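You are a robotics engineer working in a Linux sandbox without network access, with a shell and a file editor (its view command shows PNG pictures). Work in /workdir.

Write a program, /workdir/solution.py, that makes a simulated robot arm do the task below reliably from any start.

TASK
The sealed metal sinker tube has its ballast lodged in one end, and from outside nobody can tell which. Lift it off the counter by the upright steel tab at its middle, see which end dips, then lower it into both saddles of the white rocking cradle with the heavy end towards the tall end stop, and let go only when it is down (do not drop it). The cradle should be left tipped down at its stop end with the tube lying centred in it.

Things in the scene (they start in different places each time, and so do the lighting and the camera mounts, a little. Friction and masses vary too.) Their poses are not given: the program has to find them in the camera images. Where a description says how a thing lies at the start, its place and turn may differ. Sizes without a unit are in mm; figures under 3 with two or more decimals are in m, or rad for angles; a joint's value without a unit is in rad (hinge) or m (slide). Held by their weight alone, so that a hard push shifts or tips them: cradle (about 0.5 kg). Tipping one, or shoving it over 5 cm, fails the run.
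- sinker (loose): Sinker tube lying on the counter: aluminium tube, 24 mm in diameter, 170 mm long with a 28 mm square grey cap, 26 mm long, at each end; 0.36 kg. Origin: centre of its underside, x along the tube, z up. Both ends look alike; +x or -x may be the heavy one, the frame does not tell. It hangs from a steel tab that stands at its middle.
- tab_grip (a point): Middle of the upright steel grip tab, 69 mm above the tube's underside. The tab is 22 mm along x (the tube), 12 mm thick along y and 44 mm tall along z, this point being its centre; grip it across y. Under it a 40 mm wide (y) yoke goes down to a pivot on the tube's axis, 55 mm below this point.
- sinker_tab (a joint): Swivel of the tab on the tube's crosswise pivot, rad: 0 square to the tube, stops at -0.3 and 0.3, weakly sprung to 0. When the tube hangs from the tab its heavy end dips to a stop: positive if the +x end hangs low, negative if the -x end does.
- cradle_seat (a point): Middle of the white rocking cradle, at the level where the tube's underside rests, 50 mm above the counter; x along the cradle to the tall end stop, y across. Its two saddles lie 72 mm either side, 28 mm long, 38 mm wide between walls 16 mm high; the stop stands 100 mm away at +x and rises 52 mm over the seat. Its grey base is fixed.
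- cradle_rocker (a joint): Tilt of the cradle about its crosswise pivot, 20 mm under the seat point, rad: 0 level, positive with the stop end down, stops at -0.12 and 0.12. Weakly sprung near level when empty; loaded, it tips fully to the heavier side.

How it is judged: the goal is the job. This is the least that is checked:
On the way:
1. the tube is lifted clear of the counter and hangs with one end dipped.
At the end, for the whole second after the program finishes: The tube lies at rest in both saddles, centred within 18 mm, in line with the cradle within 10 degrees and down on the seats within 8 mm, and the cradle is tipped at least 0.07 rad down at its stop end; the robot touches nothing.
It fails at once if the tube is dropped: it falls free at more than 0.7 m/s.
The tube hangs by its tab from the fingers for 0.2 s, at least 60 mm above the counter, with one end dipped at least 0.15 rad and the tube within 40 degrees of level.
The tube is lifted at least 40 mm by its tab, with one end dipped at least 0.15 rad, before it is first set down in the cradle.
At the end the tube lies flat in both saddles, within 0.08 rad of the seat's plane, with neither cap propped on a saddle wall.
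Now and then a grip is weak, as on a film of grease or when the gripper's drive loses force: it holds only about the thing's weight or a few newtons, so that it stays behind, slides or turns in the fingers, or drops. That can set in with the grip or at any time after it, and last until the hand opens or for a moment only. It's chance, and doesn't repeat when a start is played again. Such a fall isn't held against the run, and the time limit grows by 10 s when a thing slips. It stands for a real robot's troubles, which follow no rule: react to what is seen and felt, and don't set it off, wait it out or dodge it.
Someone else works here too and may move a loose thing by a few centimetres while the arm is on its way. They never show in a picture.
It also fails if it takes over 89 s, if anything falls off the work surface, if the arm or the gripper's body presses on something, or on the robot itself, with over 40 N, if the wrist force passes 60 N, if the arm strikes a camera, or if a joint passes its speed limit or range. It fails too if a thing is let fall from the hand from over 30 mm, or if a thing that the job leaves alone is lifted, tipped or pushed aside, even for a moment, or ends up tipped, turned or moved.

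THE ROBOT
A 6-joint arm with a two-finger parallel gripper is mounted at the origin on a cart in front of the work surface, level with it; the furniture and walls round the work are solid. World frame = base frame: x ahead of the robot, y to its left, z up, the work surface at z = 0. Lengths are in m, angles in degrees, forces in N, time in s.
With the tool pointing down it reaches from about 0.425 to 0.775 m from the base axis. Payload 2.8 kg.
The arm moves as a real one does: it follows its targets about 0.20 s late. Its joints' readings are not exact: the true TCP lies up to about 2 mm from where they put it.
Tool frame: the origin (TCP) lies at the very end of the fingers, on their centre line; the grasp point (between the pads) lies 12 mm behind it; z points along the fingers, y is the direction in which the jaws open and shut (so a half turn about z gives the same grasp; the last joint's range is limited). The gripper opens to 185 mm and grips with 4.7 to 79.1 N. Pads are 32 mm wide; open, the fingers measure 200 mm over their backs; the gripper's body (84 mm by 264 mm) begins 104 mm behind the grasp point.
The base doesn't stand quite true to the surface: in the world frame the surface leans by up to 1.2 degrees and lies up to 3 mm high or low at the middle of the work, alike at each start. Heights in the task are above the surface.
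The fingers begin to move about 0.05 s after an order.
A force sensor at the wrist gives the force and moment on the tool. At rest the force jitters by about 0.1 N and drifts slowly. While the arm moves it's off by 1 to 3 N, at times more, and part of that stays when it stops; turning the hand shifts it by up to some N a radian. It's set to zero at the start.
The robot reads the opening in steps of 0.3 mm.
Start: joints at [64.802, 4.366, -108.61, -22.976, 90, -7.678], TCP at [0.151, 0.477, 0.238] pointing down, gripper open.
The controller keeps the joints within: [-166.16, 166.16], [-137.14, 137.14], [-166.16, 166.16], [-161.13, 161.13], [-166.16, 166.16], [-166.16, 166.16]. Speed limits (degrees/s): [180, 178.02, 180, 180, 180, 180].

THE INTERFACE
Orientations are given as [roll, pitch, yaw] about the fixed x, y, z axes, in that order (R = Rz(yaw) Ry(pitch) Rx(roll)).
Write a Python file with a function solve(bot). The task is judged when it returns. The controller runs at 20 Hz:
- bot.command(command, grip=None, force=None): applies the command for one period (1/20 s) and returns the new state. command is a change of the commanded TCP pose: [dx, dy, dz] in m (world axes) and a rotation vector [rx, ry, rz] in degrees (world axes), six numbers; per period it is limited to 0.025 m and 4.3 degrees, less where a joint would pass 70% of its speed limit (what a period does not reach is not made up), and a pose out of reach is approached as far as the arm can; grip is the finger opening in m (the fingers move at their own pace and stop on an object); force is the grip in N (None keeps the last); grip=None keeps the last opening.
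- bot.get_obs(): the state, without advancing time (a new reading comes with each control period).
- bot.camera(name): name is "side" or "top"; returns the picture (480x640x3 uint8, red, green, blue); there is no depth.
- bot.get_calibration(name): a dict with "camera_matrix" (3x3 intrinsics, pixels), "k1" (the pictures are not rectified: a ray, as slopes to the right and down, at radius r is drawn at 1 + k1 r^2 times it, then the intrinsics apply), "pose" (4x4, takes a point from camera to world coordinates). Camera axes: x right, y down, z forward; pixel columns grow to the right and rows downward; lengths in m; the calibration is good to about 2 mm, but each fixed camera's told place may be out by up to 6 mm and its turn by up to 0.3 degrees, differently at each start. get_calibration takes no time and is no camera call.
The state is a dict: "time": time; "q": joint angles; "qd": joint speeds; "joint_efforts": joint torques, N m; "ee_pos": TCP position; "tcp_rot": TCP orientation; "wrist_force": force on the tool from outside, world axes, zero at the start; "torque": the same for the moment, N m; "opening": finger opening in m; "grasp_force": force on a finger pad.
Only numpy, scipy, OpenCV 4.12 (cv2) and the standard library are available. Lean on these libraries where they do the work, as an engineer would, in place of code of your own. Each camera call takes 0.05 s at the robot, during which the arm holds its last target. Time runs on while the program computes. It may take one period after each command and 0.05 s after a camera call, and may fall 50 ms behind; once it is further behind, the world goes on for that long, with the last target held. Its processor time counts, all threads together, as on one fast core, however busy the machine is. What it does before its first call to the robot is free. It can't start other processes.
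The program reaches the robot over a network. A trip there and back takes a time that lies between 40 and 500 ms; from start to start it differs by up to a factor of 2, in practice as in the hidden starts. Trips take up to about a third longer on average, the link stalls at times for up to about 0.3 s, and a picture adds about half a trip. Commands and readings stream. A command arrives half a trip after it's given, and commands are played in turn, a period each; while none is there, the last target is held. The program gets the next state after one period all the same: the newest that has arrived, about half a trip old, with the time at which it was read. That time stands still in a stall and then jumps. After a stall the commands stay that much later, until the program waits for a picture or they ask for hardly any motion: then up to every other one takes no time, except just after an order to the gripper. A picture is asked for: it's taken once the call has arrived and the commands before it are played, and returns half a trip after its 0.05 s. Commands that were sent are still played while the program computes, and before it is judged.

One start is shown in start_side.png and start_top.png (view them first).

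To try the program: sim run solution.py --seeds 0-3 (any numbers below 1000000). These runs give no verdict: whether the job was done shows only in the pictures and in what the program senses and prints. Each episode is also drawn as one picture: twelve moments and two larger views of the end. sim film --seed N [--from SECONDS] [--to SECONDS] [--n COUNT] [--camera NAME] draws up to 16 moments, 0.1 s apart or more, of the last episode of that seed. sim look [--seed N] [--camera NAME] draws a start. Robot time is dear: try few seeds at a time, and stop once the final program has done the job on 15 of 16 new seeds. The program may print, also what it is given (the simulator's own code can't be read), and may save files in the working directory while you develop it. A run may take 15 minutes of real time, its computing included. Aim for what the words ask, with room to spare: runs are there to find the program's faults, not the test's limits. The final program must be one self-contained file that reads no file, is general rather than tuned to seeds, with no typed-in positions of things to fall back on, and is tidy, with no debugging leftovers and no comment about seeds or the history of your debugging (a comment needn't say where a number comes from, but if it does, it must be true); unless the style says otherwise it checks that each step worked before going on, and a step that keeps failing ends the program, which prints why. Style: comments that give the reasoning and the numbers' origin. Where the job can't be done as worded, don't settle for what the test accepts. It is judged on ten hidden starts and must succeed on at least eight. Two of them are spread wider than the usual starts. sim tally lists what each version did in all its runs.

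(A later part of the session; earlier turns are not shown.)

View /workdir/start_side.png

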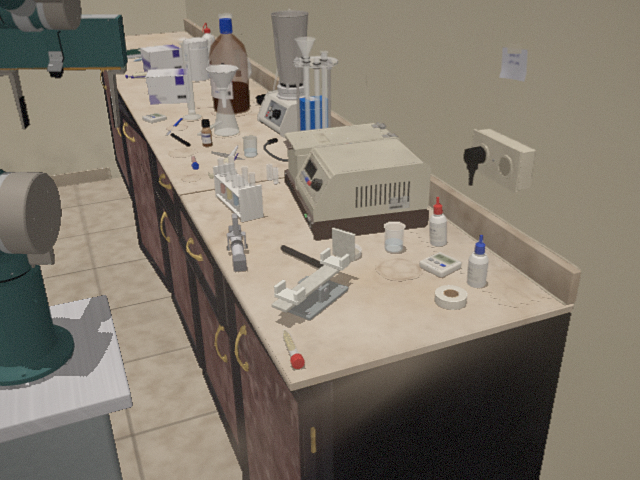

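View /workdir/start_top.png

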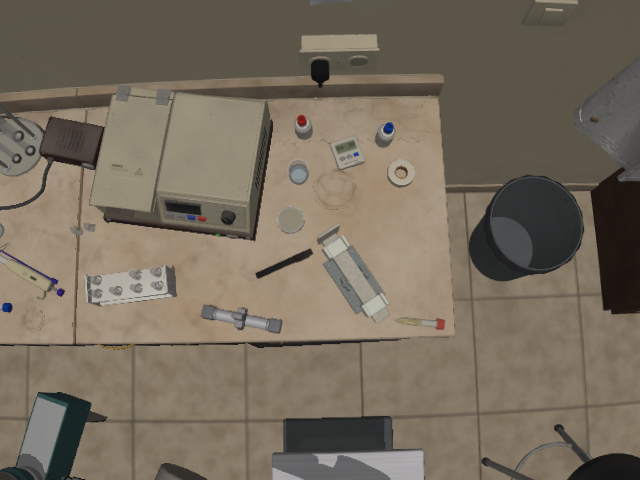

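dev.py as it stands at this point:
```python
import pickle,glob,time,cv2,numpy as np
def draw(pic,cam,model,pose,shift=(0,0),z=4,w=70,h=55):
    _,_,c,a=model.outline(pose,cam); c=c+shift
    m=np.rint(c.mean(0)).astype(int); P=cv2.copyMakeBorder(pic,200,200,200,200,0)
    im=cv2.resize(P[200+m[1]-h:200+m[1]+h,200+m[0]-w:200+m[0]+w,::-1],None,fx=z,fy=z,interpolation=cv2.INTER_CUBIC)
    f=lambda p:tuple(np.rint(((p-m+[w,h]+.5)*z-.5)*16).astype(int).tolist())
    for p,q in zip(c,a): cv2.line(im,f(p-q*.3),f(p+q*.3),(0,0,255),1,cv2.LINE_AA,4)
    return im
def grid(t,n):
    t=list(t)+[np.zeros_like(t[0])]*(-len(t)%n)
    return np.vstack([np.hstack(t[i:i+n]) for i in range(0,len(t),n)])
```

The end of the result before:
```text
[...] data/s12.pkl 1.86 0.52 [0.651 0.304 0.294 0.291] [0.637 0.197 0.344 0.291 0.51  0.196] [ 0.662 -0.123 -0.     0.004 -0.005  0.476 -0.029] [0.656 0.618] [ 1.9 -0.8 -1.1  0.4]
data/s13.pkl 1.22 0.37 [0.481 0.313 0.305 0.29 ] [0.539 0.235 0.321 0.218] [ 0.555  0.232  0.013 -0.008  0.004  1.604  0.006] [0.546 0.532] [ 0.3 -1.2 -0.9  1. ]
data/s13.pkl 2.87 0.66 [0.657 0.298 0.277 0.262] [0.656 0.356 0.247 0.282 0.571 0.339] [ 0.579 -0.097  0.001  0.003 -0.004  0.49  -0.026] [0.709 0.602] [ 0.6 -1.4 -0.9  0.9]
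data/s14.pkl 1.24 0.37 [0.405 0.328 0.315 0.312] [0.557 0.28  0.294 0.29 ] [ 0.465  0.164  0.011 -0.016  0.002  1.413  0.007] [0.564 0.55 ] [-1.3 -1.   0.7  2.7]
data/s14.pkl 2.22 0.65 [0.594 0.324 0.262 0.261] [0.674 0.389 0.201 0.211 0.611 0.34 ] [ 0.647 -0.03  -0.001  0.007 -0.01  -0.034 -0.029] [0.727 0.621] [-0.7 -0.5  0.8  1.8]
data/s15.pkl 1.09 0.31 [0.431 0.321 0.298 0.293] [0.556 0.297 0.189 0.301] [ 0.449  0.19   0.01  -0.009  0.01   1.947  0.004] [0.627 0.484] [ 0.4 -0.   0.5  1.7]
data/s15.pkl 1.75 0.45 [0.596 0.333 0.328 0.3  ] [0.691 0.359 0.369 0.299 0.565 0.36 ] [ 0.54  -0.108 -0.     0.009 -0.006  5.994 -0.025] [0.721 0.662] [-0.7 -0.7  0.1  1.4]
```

```bash
cd /workdir; cat eng.py > exp.py; cat >> exp.py <<'E'

import pickle
def solve(bot):
    cv2.setNumThreads(1)
    log=[];pics=[]
    cal={c:bot.get_calibration(c) for c in('top','side')}
    cams={c:Camera(cal[c]) for c in cal}
    def look(tag):
        p={c:bot.camera(c) for c in cal}; pics.append((tag,p,bot.get_obs())); return [View(cams[c],p[c]) for c in cal]
    o=bot.get_obs(); cur=np.r_[o['ee_pos'],np.radians(o['tcp_rot'][2])]
    def step(d=np.zeros(4),**k):
        nonlocal cur
        cur=cur+d; o=bot.command([*d[:3],0,0,np.degrees(d[3])],**k); log.append((cur.copy(),o))
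    def hold(n,**k):
        for _ in range(n): step(**k)
    def move(p,v=.25,**k):
        d=np.array(p)-cur; n=int(max(np.linalg.norm(d[:3])/v,abs(d[3])/1.,.3)*20*1.5)
        for s in np.diff((1-np.cos(np.linspace(0,np.pi,n+1)))/2): step(d*s,**k)
    V=look('start'); R=[]
    for model,z,n in((TUBE,.014,180),(CRADLE,0,360)):
        C,s=search(V,model,[np.array([0,0,z,0,0,a,0]) for a in np.radians(np.arange(0,n,6))],(.6,.05),(.2,.4),1)
        R.append(max([Fit(V,model,c,[.01,.01,.006,.015,.015,.1,.03],reach=8) for c in(C[0],C[0]+[0,0,0,0,0,np.pi,0])],key=lambda f:f.score).pose)
    t,c=R; ty=(t[5]+np.pi/2)%np.pi-np.pi/2; cy=(c[5]+np.pi)%(2*np.pi)-np.pi
    try:
        move([*t[:2],.2,ty],grip=.06); hold(10); look('high')
        move([*t[:2],.11,ty]); hold(10); V=look('hover')
        f=Fit(V,TUBE,t,[.01,.01,.006,.015,.015,.1,.03],reach=8); print(t,f.pose,f.scores)
        move([*t[:2],t[2]+.041,ty],.1); hold(10); look('around')
        hold(25,grip=0,force=50); look('gripped')
        move([*t[:2],.17,ty],.12); hold(20); look('lifted')
        move([*t[:2],.21,ty]); move([*(c[:2]+[-.02,.09]),.21,cy]); hold(15); look('beside')
        move([*c[:2],.21,cy]); hold(15); look('above')
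        move([*c[:2],.16,cy]); hold(15); look('low')
        move([*c[:2],.21,cy]);move([*t[:2],.21,ty]);move([*t[:2],t[2]+.08,ty]);move([*t[:2],t[2]+.041,ty],.02);hold(20)
        move([*t[:2],t[2]+.0395,ty],.02);hold(20);hold(20,grip=.06)
    finally:
        pickle.dump((cal,log,pics,t,c),open('/workdir/data/exp%06d.pkl'%int(cal['top']['pose'][0,3]*1e6),'wb'))
E
sim run exp.py --seeds 0-1; ls pics data/exp*
```

```text
seed 0: ran (37.58 s, 1.02 s of it while the program computed)
  peaks (forces smoothed over 0.04 s; joint_speed as a share of its limit): {'wrist_N': 11.0, 'joint_speed': 0.29}
  printed:
    [ 0.4766942   0.19906719  0.01140666 -0.00556981 -0.00195119  1.26958368
     -0.00452819] [ 4.78243036e-01  1.99943065e-01  1.06547561e-02 -1.40568705e-02
     -4.51693621e-04  1.25961140e+00 -1.53305555e-03] [0.35638751 0.55655046]
seed 1: ran (38.0 s, 1.01 s of it while the program computed)
  peaks (forces smoothed over 0.04 s; joint_speed as a share of its limit): {'wrist_N': 12.34, 'joint_speed': 0.29}
  printed:
    [ 4.85946214e-01  1.85261072e-01  1.04236323e-02 -1.27720408e-04
      1.84872134e-03  1.22453347e+00 -9.21020874e-04] [ 4.86320936e-01  1.88476567e-01  6.37831620e-03 -8.68157495e-03
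      2.79756211e-04  1.21970886e+00 -6.14558644e-03] [0.3522262  0.55374704]
seed 0 drawn, picture: /workdir/pics/film_30_0.png
seed 1 drawn, picture: /workdir/pics/film_30_1.png
2 run
data/exp292362.pkl
data/exp292513.pkl

pics:
all_side.png
all_top.png
film_30_0.png
film_30_1.png
look_1.png
look_2.png
z.png
```

```bash
cd /workdir; cat > t3.py <<'E'
from dev import *
np.set_printoptions(precision=3,suppress=True,linewidth=200)
cal,log,pics,t,c=pickle.load(open('data/exp292513.pkl','rb'))
T=[cv2.resize(p['top'][120:400,160:500,::-1],None,fx=1.5,fy=1.5) for _,p,o in pics[1:]]
S=[cv2.resize(p['side'][70:350,130:470,::-1],None,fx=1.5,fy=1.5) for _,p,o in pics[1:]]
cv2.imwrite('pics/z.png',grid(T[:4]+S[:4]+T[4:]+S[4:],4))
for cur,o in log[::5]: print('%.2f'%o['time'],cur,((o['ee_pos']-cur[:3])*1e3).round(1),o['wrist_force'].round(1),o['torque'],'%.1f %.1f'%(o['opening']*1e3,o['grasp_force']))
for n,p,o in pics: print(n,o['time'],o['q'],o['tcp_rot'])
E
python3 t3.py
```

View /workdir/pics/z.png

View /workdir/pics/film_30_1.png

```text
2.07 [0.151 0.476 0.238 1.265] [-0.2  0.6  0.4] [ 0.1 -0.1 -0.2] [-0.012  0.001  0.008] 184.7 0.0
2.31 [0.161 0.467 0.236 1.265] [-10.9   9.7   1.7] [-0.   0.  -0.2] [-0.013  0.02   0.005] 184.7 0.0
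2.55 [0.186 0.446 0.234 1.266] [-35.9  31.    4.8] [ 0.  -0.  -0.3] [ 0.01  -0.009 -0.001] 171.6 0.0
2.83 [0.223 0.414 0.229 1.266] [-63.9  56.3  10.1] [-0.2  0.7  0.1] [0.019 0.032 0.002] 119.2 0.0
3.11 [0.269 0.376 0.224 1.267] [-89.1  76.7  11.5] [-0.1  1.1 -0. ] [0.037 0.05  0.004] 67.4 0.0
3.33 [0.319 0.333 0.218 1.267] [-112.8   97.    14.1] [-0.1  0.  -0.4] [ 0.039  0.032 -0.001] 60.2 0.0
3.58 [0.368 0.292 0.213 1.268] [-122.3  105.4   15.3] [-0.  -0.1 -0.2] [0.019 0.018 0.009] 59.9 0.0
3.79 [0.412 0.254 0.207 1.269] [-125.3  108.1   15.7] [-0.  -0.2 -0.1] [ 0.015 -0.007 -0.008] 59.9 0.0
4.05 [0.447 0.225 0.203 1.269] [-109.4   94.7   16.5] [0.3 0.1 0.5] [ 0.022 -0.004 -0.004] 59.9 0.0
4.33 [0.469 0.206 0.201 1.269] [-82.4  67.4   9.4] [-0.3 -0.  -0. ] [-0.005 -0.009  0.006] 59.9 0.0
4.53 [0.477 0.199 0.2   1.27 ] [-58.8  47.4   6.8] [ 0.5  0.6 -0.4] [-0.013 -0.029 -0.004] 59.9 0.0
4.79 [0.477 0.199 0.2   1.27 ] [-24.5  19.1   3.2] [ 0.  -0.3 -0.3] [-0.018 -0.022  0.004] 59.9 0.0
5.02 [0.477 0.199 0.2   1.27 ] [-6.6  5.5  1.3] [ 0.5 -0.4 -0.2] [-0.02  -0.033  0.005] 59.9 0.0
6.48 [0.477 0.199 0.155 1.27 ] [ 0.2  0.4 45.7] [-0.1  0.2 -0. ] [ 0.001  0.005 -0.002] 59.9 0.0
6.70 [0.477 0.199 0.11  1.27 ] [ 0.4  0.5 90.8] [0.  0.1 0. ] [-0.004  0.015 -0.008] 59.9 0.0
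7.01 [0.477 0.199 0.11  1.27 ] [ 5.   1.8 62.9] [-0.1 -0.1  1.7] [-0.009  0.011  0.011] 59.9 0.0
7.27 [0.477 0.199 0.11  1.27 ] [1.6 0.8 9.9] [-0.6  0.5 -1.7] [-0.003  0.016  0.001] 59.9 0.0
8.66 [0.477 0.199 0.099 1.27 ] [ 0.2  0.4 12.2] [0.  0.1 0. ] [ 0.002  0.008 -0.004] 59.9 0.0
8.97 [0.477 0.199 0.073 1.27 ] [ 0.3  0.5 37.3] [-0.  -0.2  0.5] [-0.008  0.009  0.001] 59.9 0.0
9.22 [0.477 0.199 0.054 1.27 ] [ 0.5  0.5 47.4] [-0.3 -0.4  0.1] [-0.005  0.01   0.005] 59.9 0.0
9.45 [0.477 0.199 0.052 1.27 ] [-0.   0.4 29.4] [0.  0.1 0.2] [-0.003 -0.002  0.003] 59.9 0.0
9.71 [0.477 0.199 0.052 1.27 ] [-0.4  0.3  8.3] [-0.2  0.  -0.6] [-0.005  0.    -0.007] 59.9 0.0
11.18 [0.477 0.199 0.052 1.27 ] [0.2 0.4 0.8] [-0.   0.1  0.1] [-0.004  0.009  0.004] 59.9 0.0
11.40 [0.477 0.199 0.052 1.27 ] [0.2 0.4 0.8] [-0.1  0.   0.3] [-0.004 -0.009  0.003] 59.9 0.0
11.68 [0.477 0.199 0.052 1.27 ] [0.2 0.4 0.8] [-0.   0.2  0.3] [-0.001  0.001  0.003] 22.8 0.0
11.94 [0.477 0.199 0.052 1.27 ] [0.3 0.5 0.8] [-0.3  0.5  1.1] [ 0.071  0.032 -0.023] 11.9 49.9
12.21 [0.477 0.199 0.052 1.27 ] [0.3 0.5 0.9] [-0.4  0.4  1.1] [ 0.057  0.026 -0.024] 11.9 49.9
13.62 [0.477 0.199 0.055 1.27 ] [ 0.3  0.5 -2.2] [-0.2  0.4  1.1] [ 0.051  0.031 -0.027] 11.9 49.9
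13.81 [0.477 0.199 0.073 1.27 ] [  0.3   0.5 -19.9] [-0.4  0.4  1.1] [ 0.057  0.028 -0.026] 11.9 49.9
14.12 [0.477 0.199 0.102 1.27 ] [  0.2   0.4 -48.5] [1.  0.6 0.1] [ 0.157 -0.261 -0.017] 11.9 49.9
14.37 [0.477 0.199 0.133 1.27 ] [ -3.1  -0.5 -70.4] [-0.6 -0.2 -2.9] [-0.059  0.025 -0.009] 11.9 49.9
14.64 [0.477 0.199 0.158 1.27 ] [ -1.4  -0.  -66.8] [-0.1  0.  -3.9] [ 0.136 -0.037 -0.004] 11.9 49.9
14.86 [0.477 0.199 0.17  1.27 ] [ -1.1   0.1 -51.9] [-0.5 -0.3 -3.8] [ 0.07  -0.067 -0.002] 11.9 49.9
15.13 [0.477 0.199 0.17  1.27 ] [ -0.8   0.2 -21.3] [-0.8  0.3 -3.1] [ 0.071 -0.044  0.013] 11.9 49.9
15.33 [0.477 0.199 0.17  1.27 ] [-0.5  0.2 -6.4] [-0.3  0.3 -3.3] [ 0.083 -0.042  0.008] 11.9 49.9
15.64 [0.477 0.199 0.17  1.27 ] [-0.2  0.3 -0.2] [ 0.2 -0.1 -3.4] [ 0.072 -0.053  0.005] 11.9 49.9
15.88 [0.477 0.199 0.17  1.27 ] [0.  0.4 0.4] [ 0.2  0.1 -3.4] [ 0.084 -0.049 -0.002] 11.9 49.9
17.32 [0.477 0.199 0.187 1.27 ] [  0.2   0.4 -15.8] [-0.   0.2 -3.5] [ 0.082 -0.048  0.001] 11.9 49.9
17.57 [0.477 0.199 0.21  1.27 ] [  0.2   0.4 -39.2] [-0.   0.2 -3.6] [ 0.087 -0.031  0.005] 11.9 49.9
17.82 [0.481 0.19  0.21  1.218] [ -4.8   9.  -30.4] [ 0.2 -0.  -4.2] [ 0.086 -0.035 -0.002] 11.9 49.9
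18.07 [0.493 0.165 0.21  1.07 ] [-15.3  34.6  -3.8] [ 0.2  0.6 -2. ] [ 0.082 -0.067  0.   ] 11.9 49.9
18.30 [0.512 0.128 0.21  0.848] [-33.   67.8  -0.1] [ 0.3  0.4 -3.2] [ 0.146 -0.024  0.005] 11.9 49.9
18.57 [0.533 0.083 0.21  0.587] [-44.3  91.7   2.7] [ 0.1  0.7 -2.5] [ 0.113 -0.055  0.001] 11.9 49.9
18.80 [0.555 0.039 0.21  0.326] [-52.2 108.    3.1] [ 1.2  0.9 -2.9] [ 0.093 -0.072 -0.001] 11.9 49.9
19.08 [0.573 0.001 0.21  0.105] [-48.8 101.4   3.2] [ 1.9 -1.2 -4.2] [ 0.017 -0.17  -0.016] 11.9 49.9
19.33 [ 0.586 -0.024  0.21  -0.043] [-39.4  82.    3.2] [ 3.1 -3.  -4.4] [-0.07  -0.227 -0.025] 11.9 49.9
19.57 [ 0.59  -0.032  0.21  -0.095] [-25.1  52.4   3.2] [ 4.4 -4.1 -3.5] [-0.142 -0.255 -0.044] 11.9 49.9
19.82 [ 0.59  -0.032  0.21  -0.095] [-9.8 20.7  3.2] [ 4.1 -5.2 -2.9] [-0.22  -0.287 -0.051] 11.9 49.9
20.02 [ 0.59  -0.032  0.21  -0.095] [-2.3  5.3  3. ] [ 4.6 -5.5 -3.1] [-0.251 -0.299 -0.056] 11.9 49.9
20.30 [ 0.59  -0.032  0.21  -0.095] [-0.1  0.9  1.2] [ 4.4 -5.1 -3.2] [-0.205 -0.273 -0.049] 11.9 49.9
21.73 [ 0.599 -0.071  0.21  -0.095] [-8.4 39.   0.8] [ 4.6 -5.  -3.2] [-0.206 -0.277 -0.052] 11.9 49.9
21.95 [ 0.61  -0.121  0.21  -0.095] [-19.4  88.6   0.7] [ 4.4 -5.1 -3.3] [-0.209 -0.27  -0.058] 11.9 49.9
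22.15 [ 0.61  -0.122  0.21  -0.095] [-18.4  84.3   0.8] [ 4.  -3.1 -3.7] [ 0.011 -0.226 -0.051] 11.9 49.9
22.48 [ 0.61  -0.122  0.21  -0.095] [-4.  20.9  0.7] [ 4.2 -6.8 -3. ] [-0.417 -0.317 -0.033] 11.9 49.9
22.68 [ 0.61  -0.122  0.21  -0.095] [-0.5  2.7  0.4] [ 4.5 -5.9 -3.3] [-0.3   -0.28  -0.045] 11.9 49.9
24.06 [ 0.61  -0.122  0.189 -0.095] [ 0.2  0.4 21.4] [ 4.4 -5.  -3.3] [-0.207 -0.276 -0.047] 11.9 49.9
24.39 [ 0.61  -0.122  0.16  -0.095] [ 0.2  0.5 50.8] [ 4.5 -4.9 -3.3] [-0.202 -0.275 -0.061] 11.9 49.9
24.61 [ 0.61  -0.122  0.16  -0.095] [ 0.2  0.4 50.5] [ 4.6 -4.9 -2.6] [-0.191 -0.251 -0.054] 11.9 49.9
24.82 [ 0.61  -0.122  0.16  -0.095] [ 2.4 -0.3 36.7] [ 4.  -5.2 -3.1] [-0.191 -0.267 -0.065] 11.9 49.9
25.13 [ 0.61  -0.122  0.16  -0.095] [0.4 0.4 3.3] [ 4.4 -5.1 -3.9] [-0.204 -0.287 -0.063] 11.9 49.9
26.60 [ 0.61  -0.122  0.189 -0.095] [  0.2   0.5 -28.6] [ 4.4 -5.2 -3.1] [-0.211 -0.266 -0.055] 11.9 49.9
26.84 [ 0.61  -0.122  0.21  -0.093] [  0.4  -0.  -49.2] [ 4.4 -5.1 -3. ] [-0.197 -0.276 -0.057] 11.9 49.9
26.92 [ 0.603 -0.106  0.21  -0.024] [  6.6 -16.1 -49.5] [ 5.3 -5.2 -3. ] [-0.276 -0.425 -0.054] 11.9 49.9
27.36 [ 0.588 -0.069  0.21   0.133] [ 22.1 -53.2  -7.2] [ 4.3 -5.  -2.9] [-0.214 -0.282 -0.054] 11.9 49.9
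27.59 [ 0.566 -0.016  0.21   0.357] [  43.4 -105.7   -0.7] [ 4.2 -4.8 -3.7] [-0.219 -0.233 -0.065] 11.9 49.9
27.82 [0.541 0.044 0.21  0.613] [  62.2 -151.4    1.1] [ 4.7 -5.2 -3.3] [-0.262 -0.287 -0.055] 11.9 49.9
28.11 [0.516 0.104 0.21  0.866] [  69.8 -168.1    1. ] [ 4.4 -4.4 -3.4] [-0.199 -0.288 -0.045] 11.9 49.9
28.36 [0.495 0.154 0.21  1.079] [  69.  -165.3    1.2] [ 3.3 -2.6 -2.8] [-0.1   -0.255 -0.035] 11.9 49.9
28.42 [0.482 0.187 0.21  1.22 ] [  77.2 -184.9    1.2] [ 2.5 -2.9 -2.3] [-0.08  -0.234 -0.027] 11.9 49.9
28.85 [0.477 0.199 0.21  1.27 ] [ 39.4 -93.6   1.2] [ 1.7 -1.3 -3.4] [ 0.085 -0.13  -0.002] 11.9 49.9
29.12 [0.477 0.199 0.176 1.27 ] [ 20.  -47.8  34.7] [ 2.1  0.3 -2.9] [ 0.098 -0.099 -0.003] 11.9 49.9
29.37 [0.477 0.199 0.114 1.27 ] [  6.4 -14.8  97.3] [ 0.1  0.2 -2.8] [ 0.168 -0.04  -0.001] 11.9 49.9
29.62 [0.477 0.199 0.091 1.27 ] [  1.5  -1.2 119.4] [-0.4  0.8 -3.3] [ 0.119 -0.005  0.   ] 11.9 49.9
29.88 [0.477 0.199 0.09  1.27 ] [ 2.8  0.7 89.1] [ 0.4  0.5 -2.9] [ 0.081 -0.024 -0.004] 11.9 49.9
30.12 [0.477 0.199 0.088 1.27 ] [ 1.2  0.3 32.4] [-0.4  0.1 -3.6] [ 0.096 -0.049 -0.004] 11.9 49.9
30.36 [0.477 0.199 0.085 1.27 ] [ 0.1 -0.  11.3] [-0.  -0.  -4.2] [ 0.087 -0.035  0.007] 11.9 49.9
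30.60 [0.477 0.199 0.08  1.27 ] [ 0.9  0.5 12.5] [ 0.1 -0.  -3. ] [ 0.1   -0.037  0.002] 11.9 49.9
30.86 [0.477 0.199 0.075 1.27 ] [ 0.4  0.5 13.7] [-0.1  0.2 -3.1] [ 0.079 -0.033  0.003] 11.9 49.9
31.12 [0.477 0.199 0.07  1.27 ] [ 0.2  0.5 14.9] [ 0.  -0.1 -3.3] [ 0.087 -0.037 -0.014] 11.9 49.9
31.34 [0.477 0.199 0.065 1.27 ] [ 0.2  0.5 15.9] [-0.1  0.1 -3. ] [ 0.083 -0.038  0.   ] 11.9 49.9
31.62 [0.477 0.199 0.06  1.27 ] [ 0.4  0.6 15. ] [-0.   0.5 -1.6] [ 0.079 -0.045  0.004] 11.9 49.9
31.82 [0.477 0.199 0.056 1.27 ] [ 0.3  0.5 14.5] [ 0.5  0.5 -1.8] [ 0.075 -0.046  0.007] 11.9 49.9
32.08 [0.477 0.199 0.054 1.27 ] [ 0.2  0.5 11.8] [ 0.2  0.6 -1.8] [ 0.069 -0.047 -0.006] 11.9 49.9
32.33 [0.477 0.199 0.053 1.27 ] [0.2 0.5 8.5] [ 0.   0.2 -2.1] [ 0.072 -0.04   0.008] 11.9 49.9
32.61 [0.477 0.199 0.052 1.27 ] [0.1 0.5 4.5] [ 0.1  0.1 -1.8] [ 0.057 -0.029  0.004] 11.9 49.9
32.87 [0.477 0.199 0.052 1.27 ] [0.2 0.5 2. ] [ 0.2  0.4 -1.8] [ 0.075 -0.034  0.005] 11.9 49.9
33.02 [0.477 0.199 0.052 1.27 ] [0.2 0.5 1.2] [ 0.1  0.5 -1.8] [ 0.076 -0.044  0.003] 11.9 49.9
33.35 [0.477 0.199 0.052 1.27 ] [0.2 0.5 0.9] [-0.4  0.3 -0.6] [ 0.023  0.133 -0.004] 11.9 49.9
33.60 [0.477 0.199 0.052 1.27 ] [0.2 0.5 1.2] [-0.6  0.1  0. ] [-0.009  0.18  -0.014] 11.9 49.9
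33.85 [0.477 0.199 0.051 1.27 ] [0.2 0.5 2.3] [-1.   0.1  0.7] [-0.01   0.23  -0.018] 11.9 49.9
34.12 [0.477 0.199 0.051 1.27 ] [0.5 0.5 2.3] [-1.5 -0.2  3.4] [-0.152  0.385 -0.012] 11.9 49.9
34.38 [0.477 0.199 0.051 1.27 ] [1.4 0.8 2.2] [-2.8 -1.3  9.9] [-0.444  0.745 -0.02 ] 11.9 49.9
34.61 [0.477 0.199 0.051 1.27 ] [1.6 0.8 2.2] [-3.1 -1.5 10.6] [-0.492  0.764 -0.017] 11.9 49.9
34.87 [0.477 0.199 0.051 1.27 ] [1.6 0.8 2.2] [-3.1 -1.4 10.7] [-0.497  0.783 -0.01 ] 11.9 49.9
35.12 [0.477 0.199 0.051 1.27 ] [1.6 0.8 2.2] [-2.9 -1.5 10.7] [-0.503  0.785 -0.002] 11.9 49.9
35.33 [0.477 0.199 0.051 1.27 ] [1.6 0.9 2.2] [-3.1 -1.5 10.7] [-0.508  0.786 -0.012] 11.9 49.9
35.61 [0.477 0.199 0.051 1.27 ] [0.4 0.5 0.8] [-0.  -0.   0.1] [-0.004  0.004 -0.003] 54.6 0.0
35.87 [0.477 0.199 0.051 1.27 ] [0.4 0.5 0.8] [0.  0.1 0.2] [0.007 0.001 0.   ] 59.9 0.0
start 1.0 [  64.801    4.398 -108.602  -22.945   89.998   -7.676] [-179.994    0.055   72.477]
high 6.225 [  15.274    9.769 -110.969  -30.738   90.001  -57.468] [-180.      -0.001   72.743]
hover 8.4833 [  15.275   20.063 -120.729  -50.793   89.999  -57.466] [179.999   0.     72.741]
around 11.05 [  15.275   29.127 -124.533  -63.661   90.     -57.466] [179.999  -0.     72.741]
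gripped 13.4833 [  15.274   29.125 -124.533  -63.676   90.001  -57.466] [179.985  -0.011  72.74 ]
lifted 17.125 [  15.271   12.637 -114.697  -37.334   90.001  -57.466] [-180.      -0.      72.736]
beside 21.4417 [ -9.594  19.723 -94.937 -24.656  89.999  -4.157] [179.999   0.003  -5.437]
above 23.9333 [-17.471  24.259 -87.969 -22.227  89.998 -12.032] [179.998   0.001  -5.439]
low 26.325 [-17.469  27.817 -93.697 -31.513  90.    -12.032] [-180.       0.      -5.437]
```

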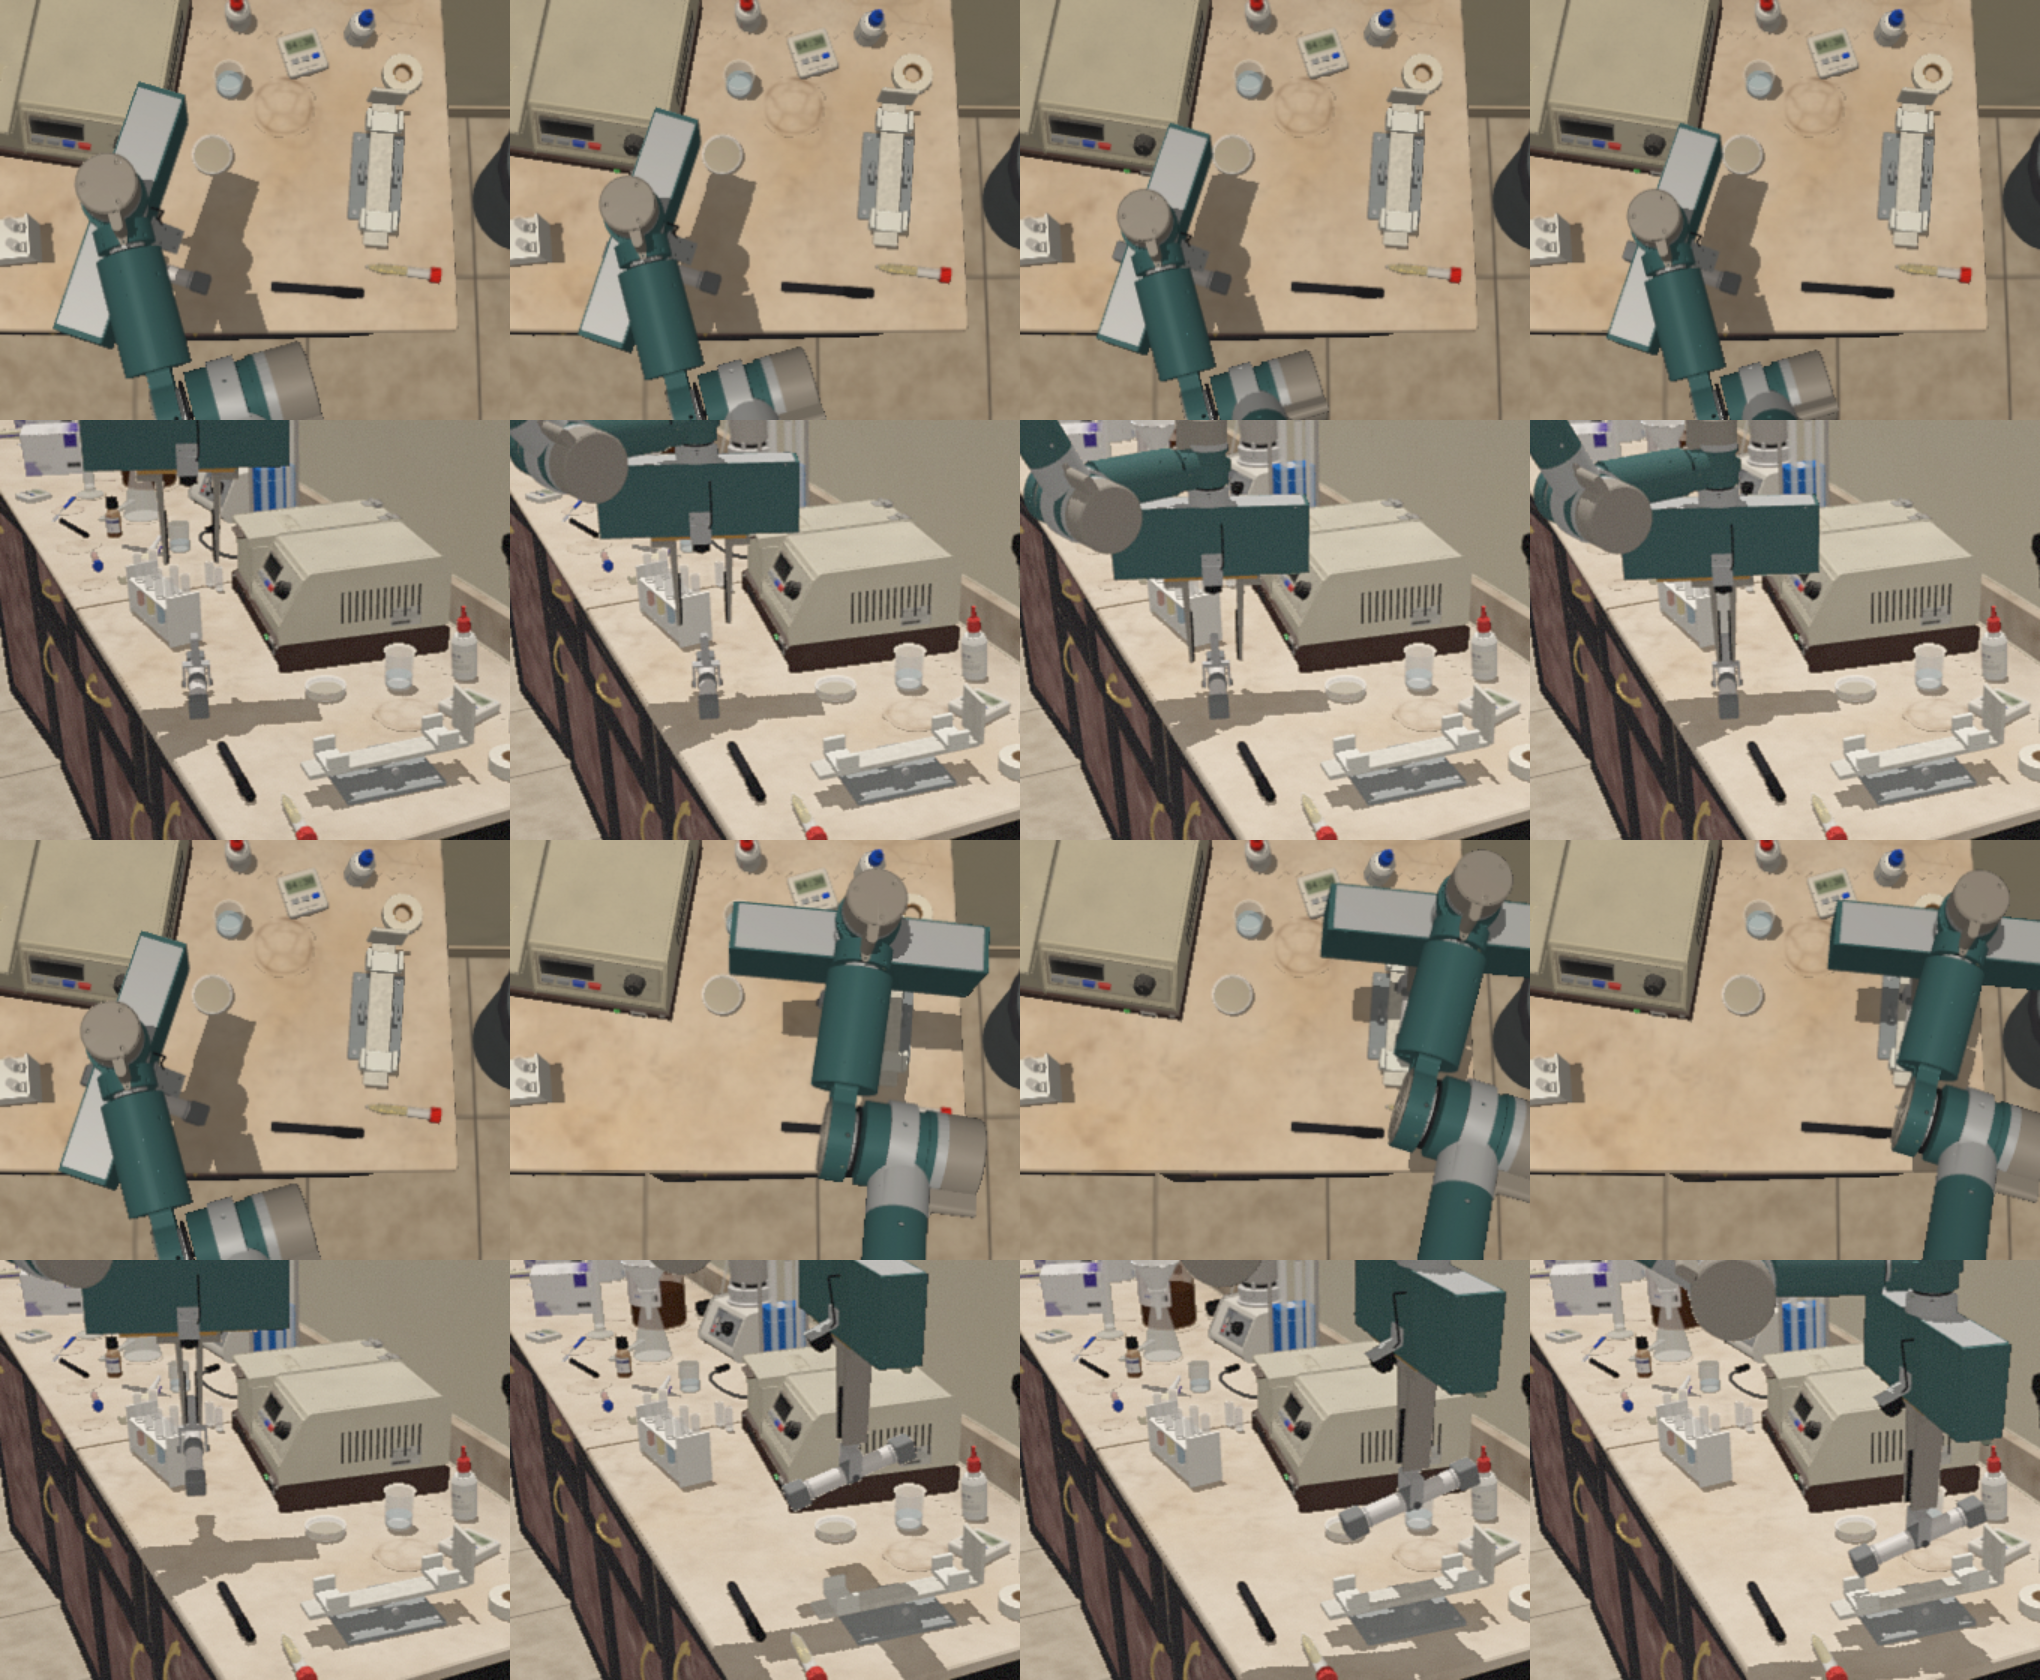

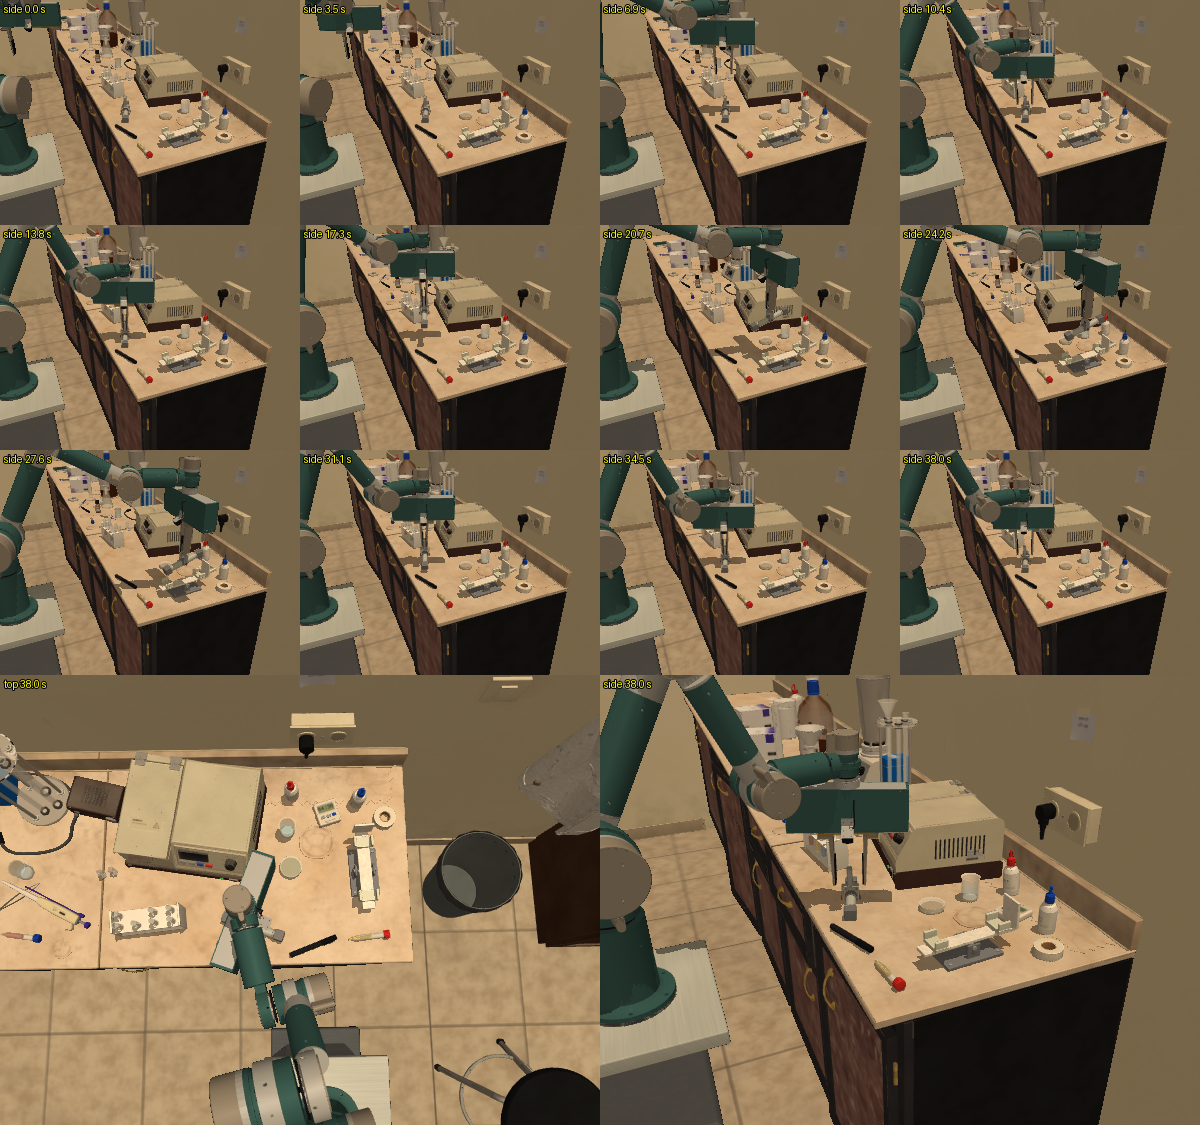

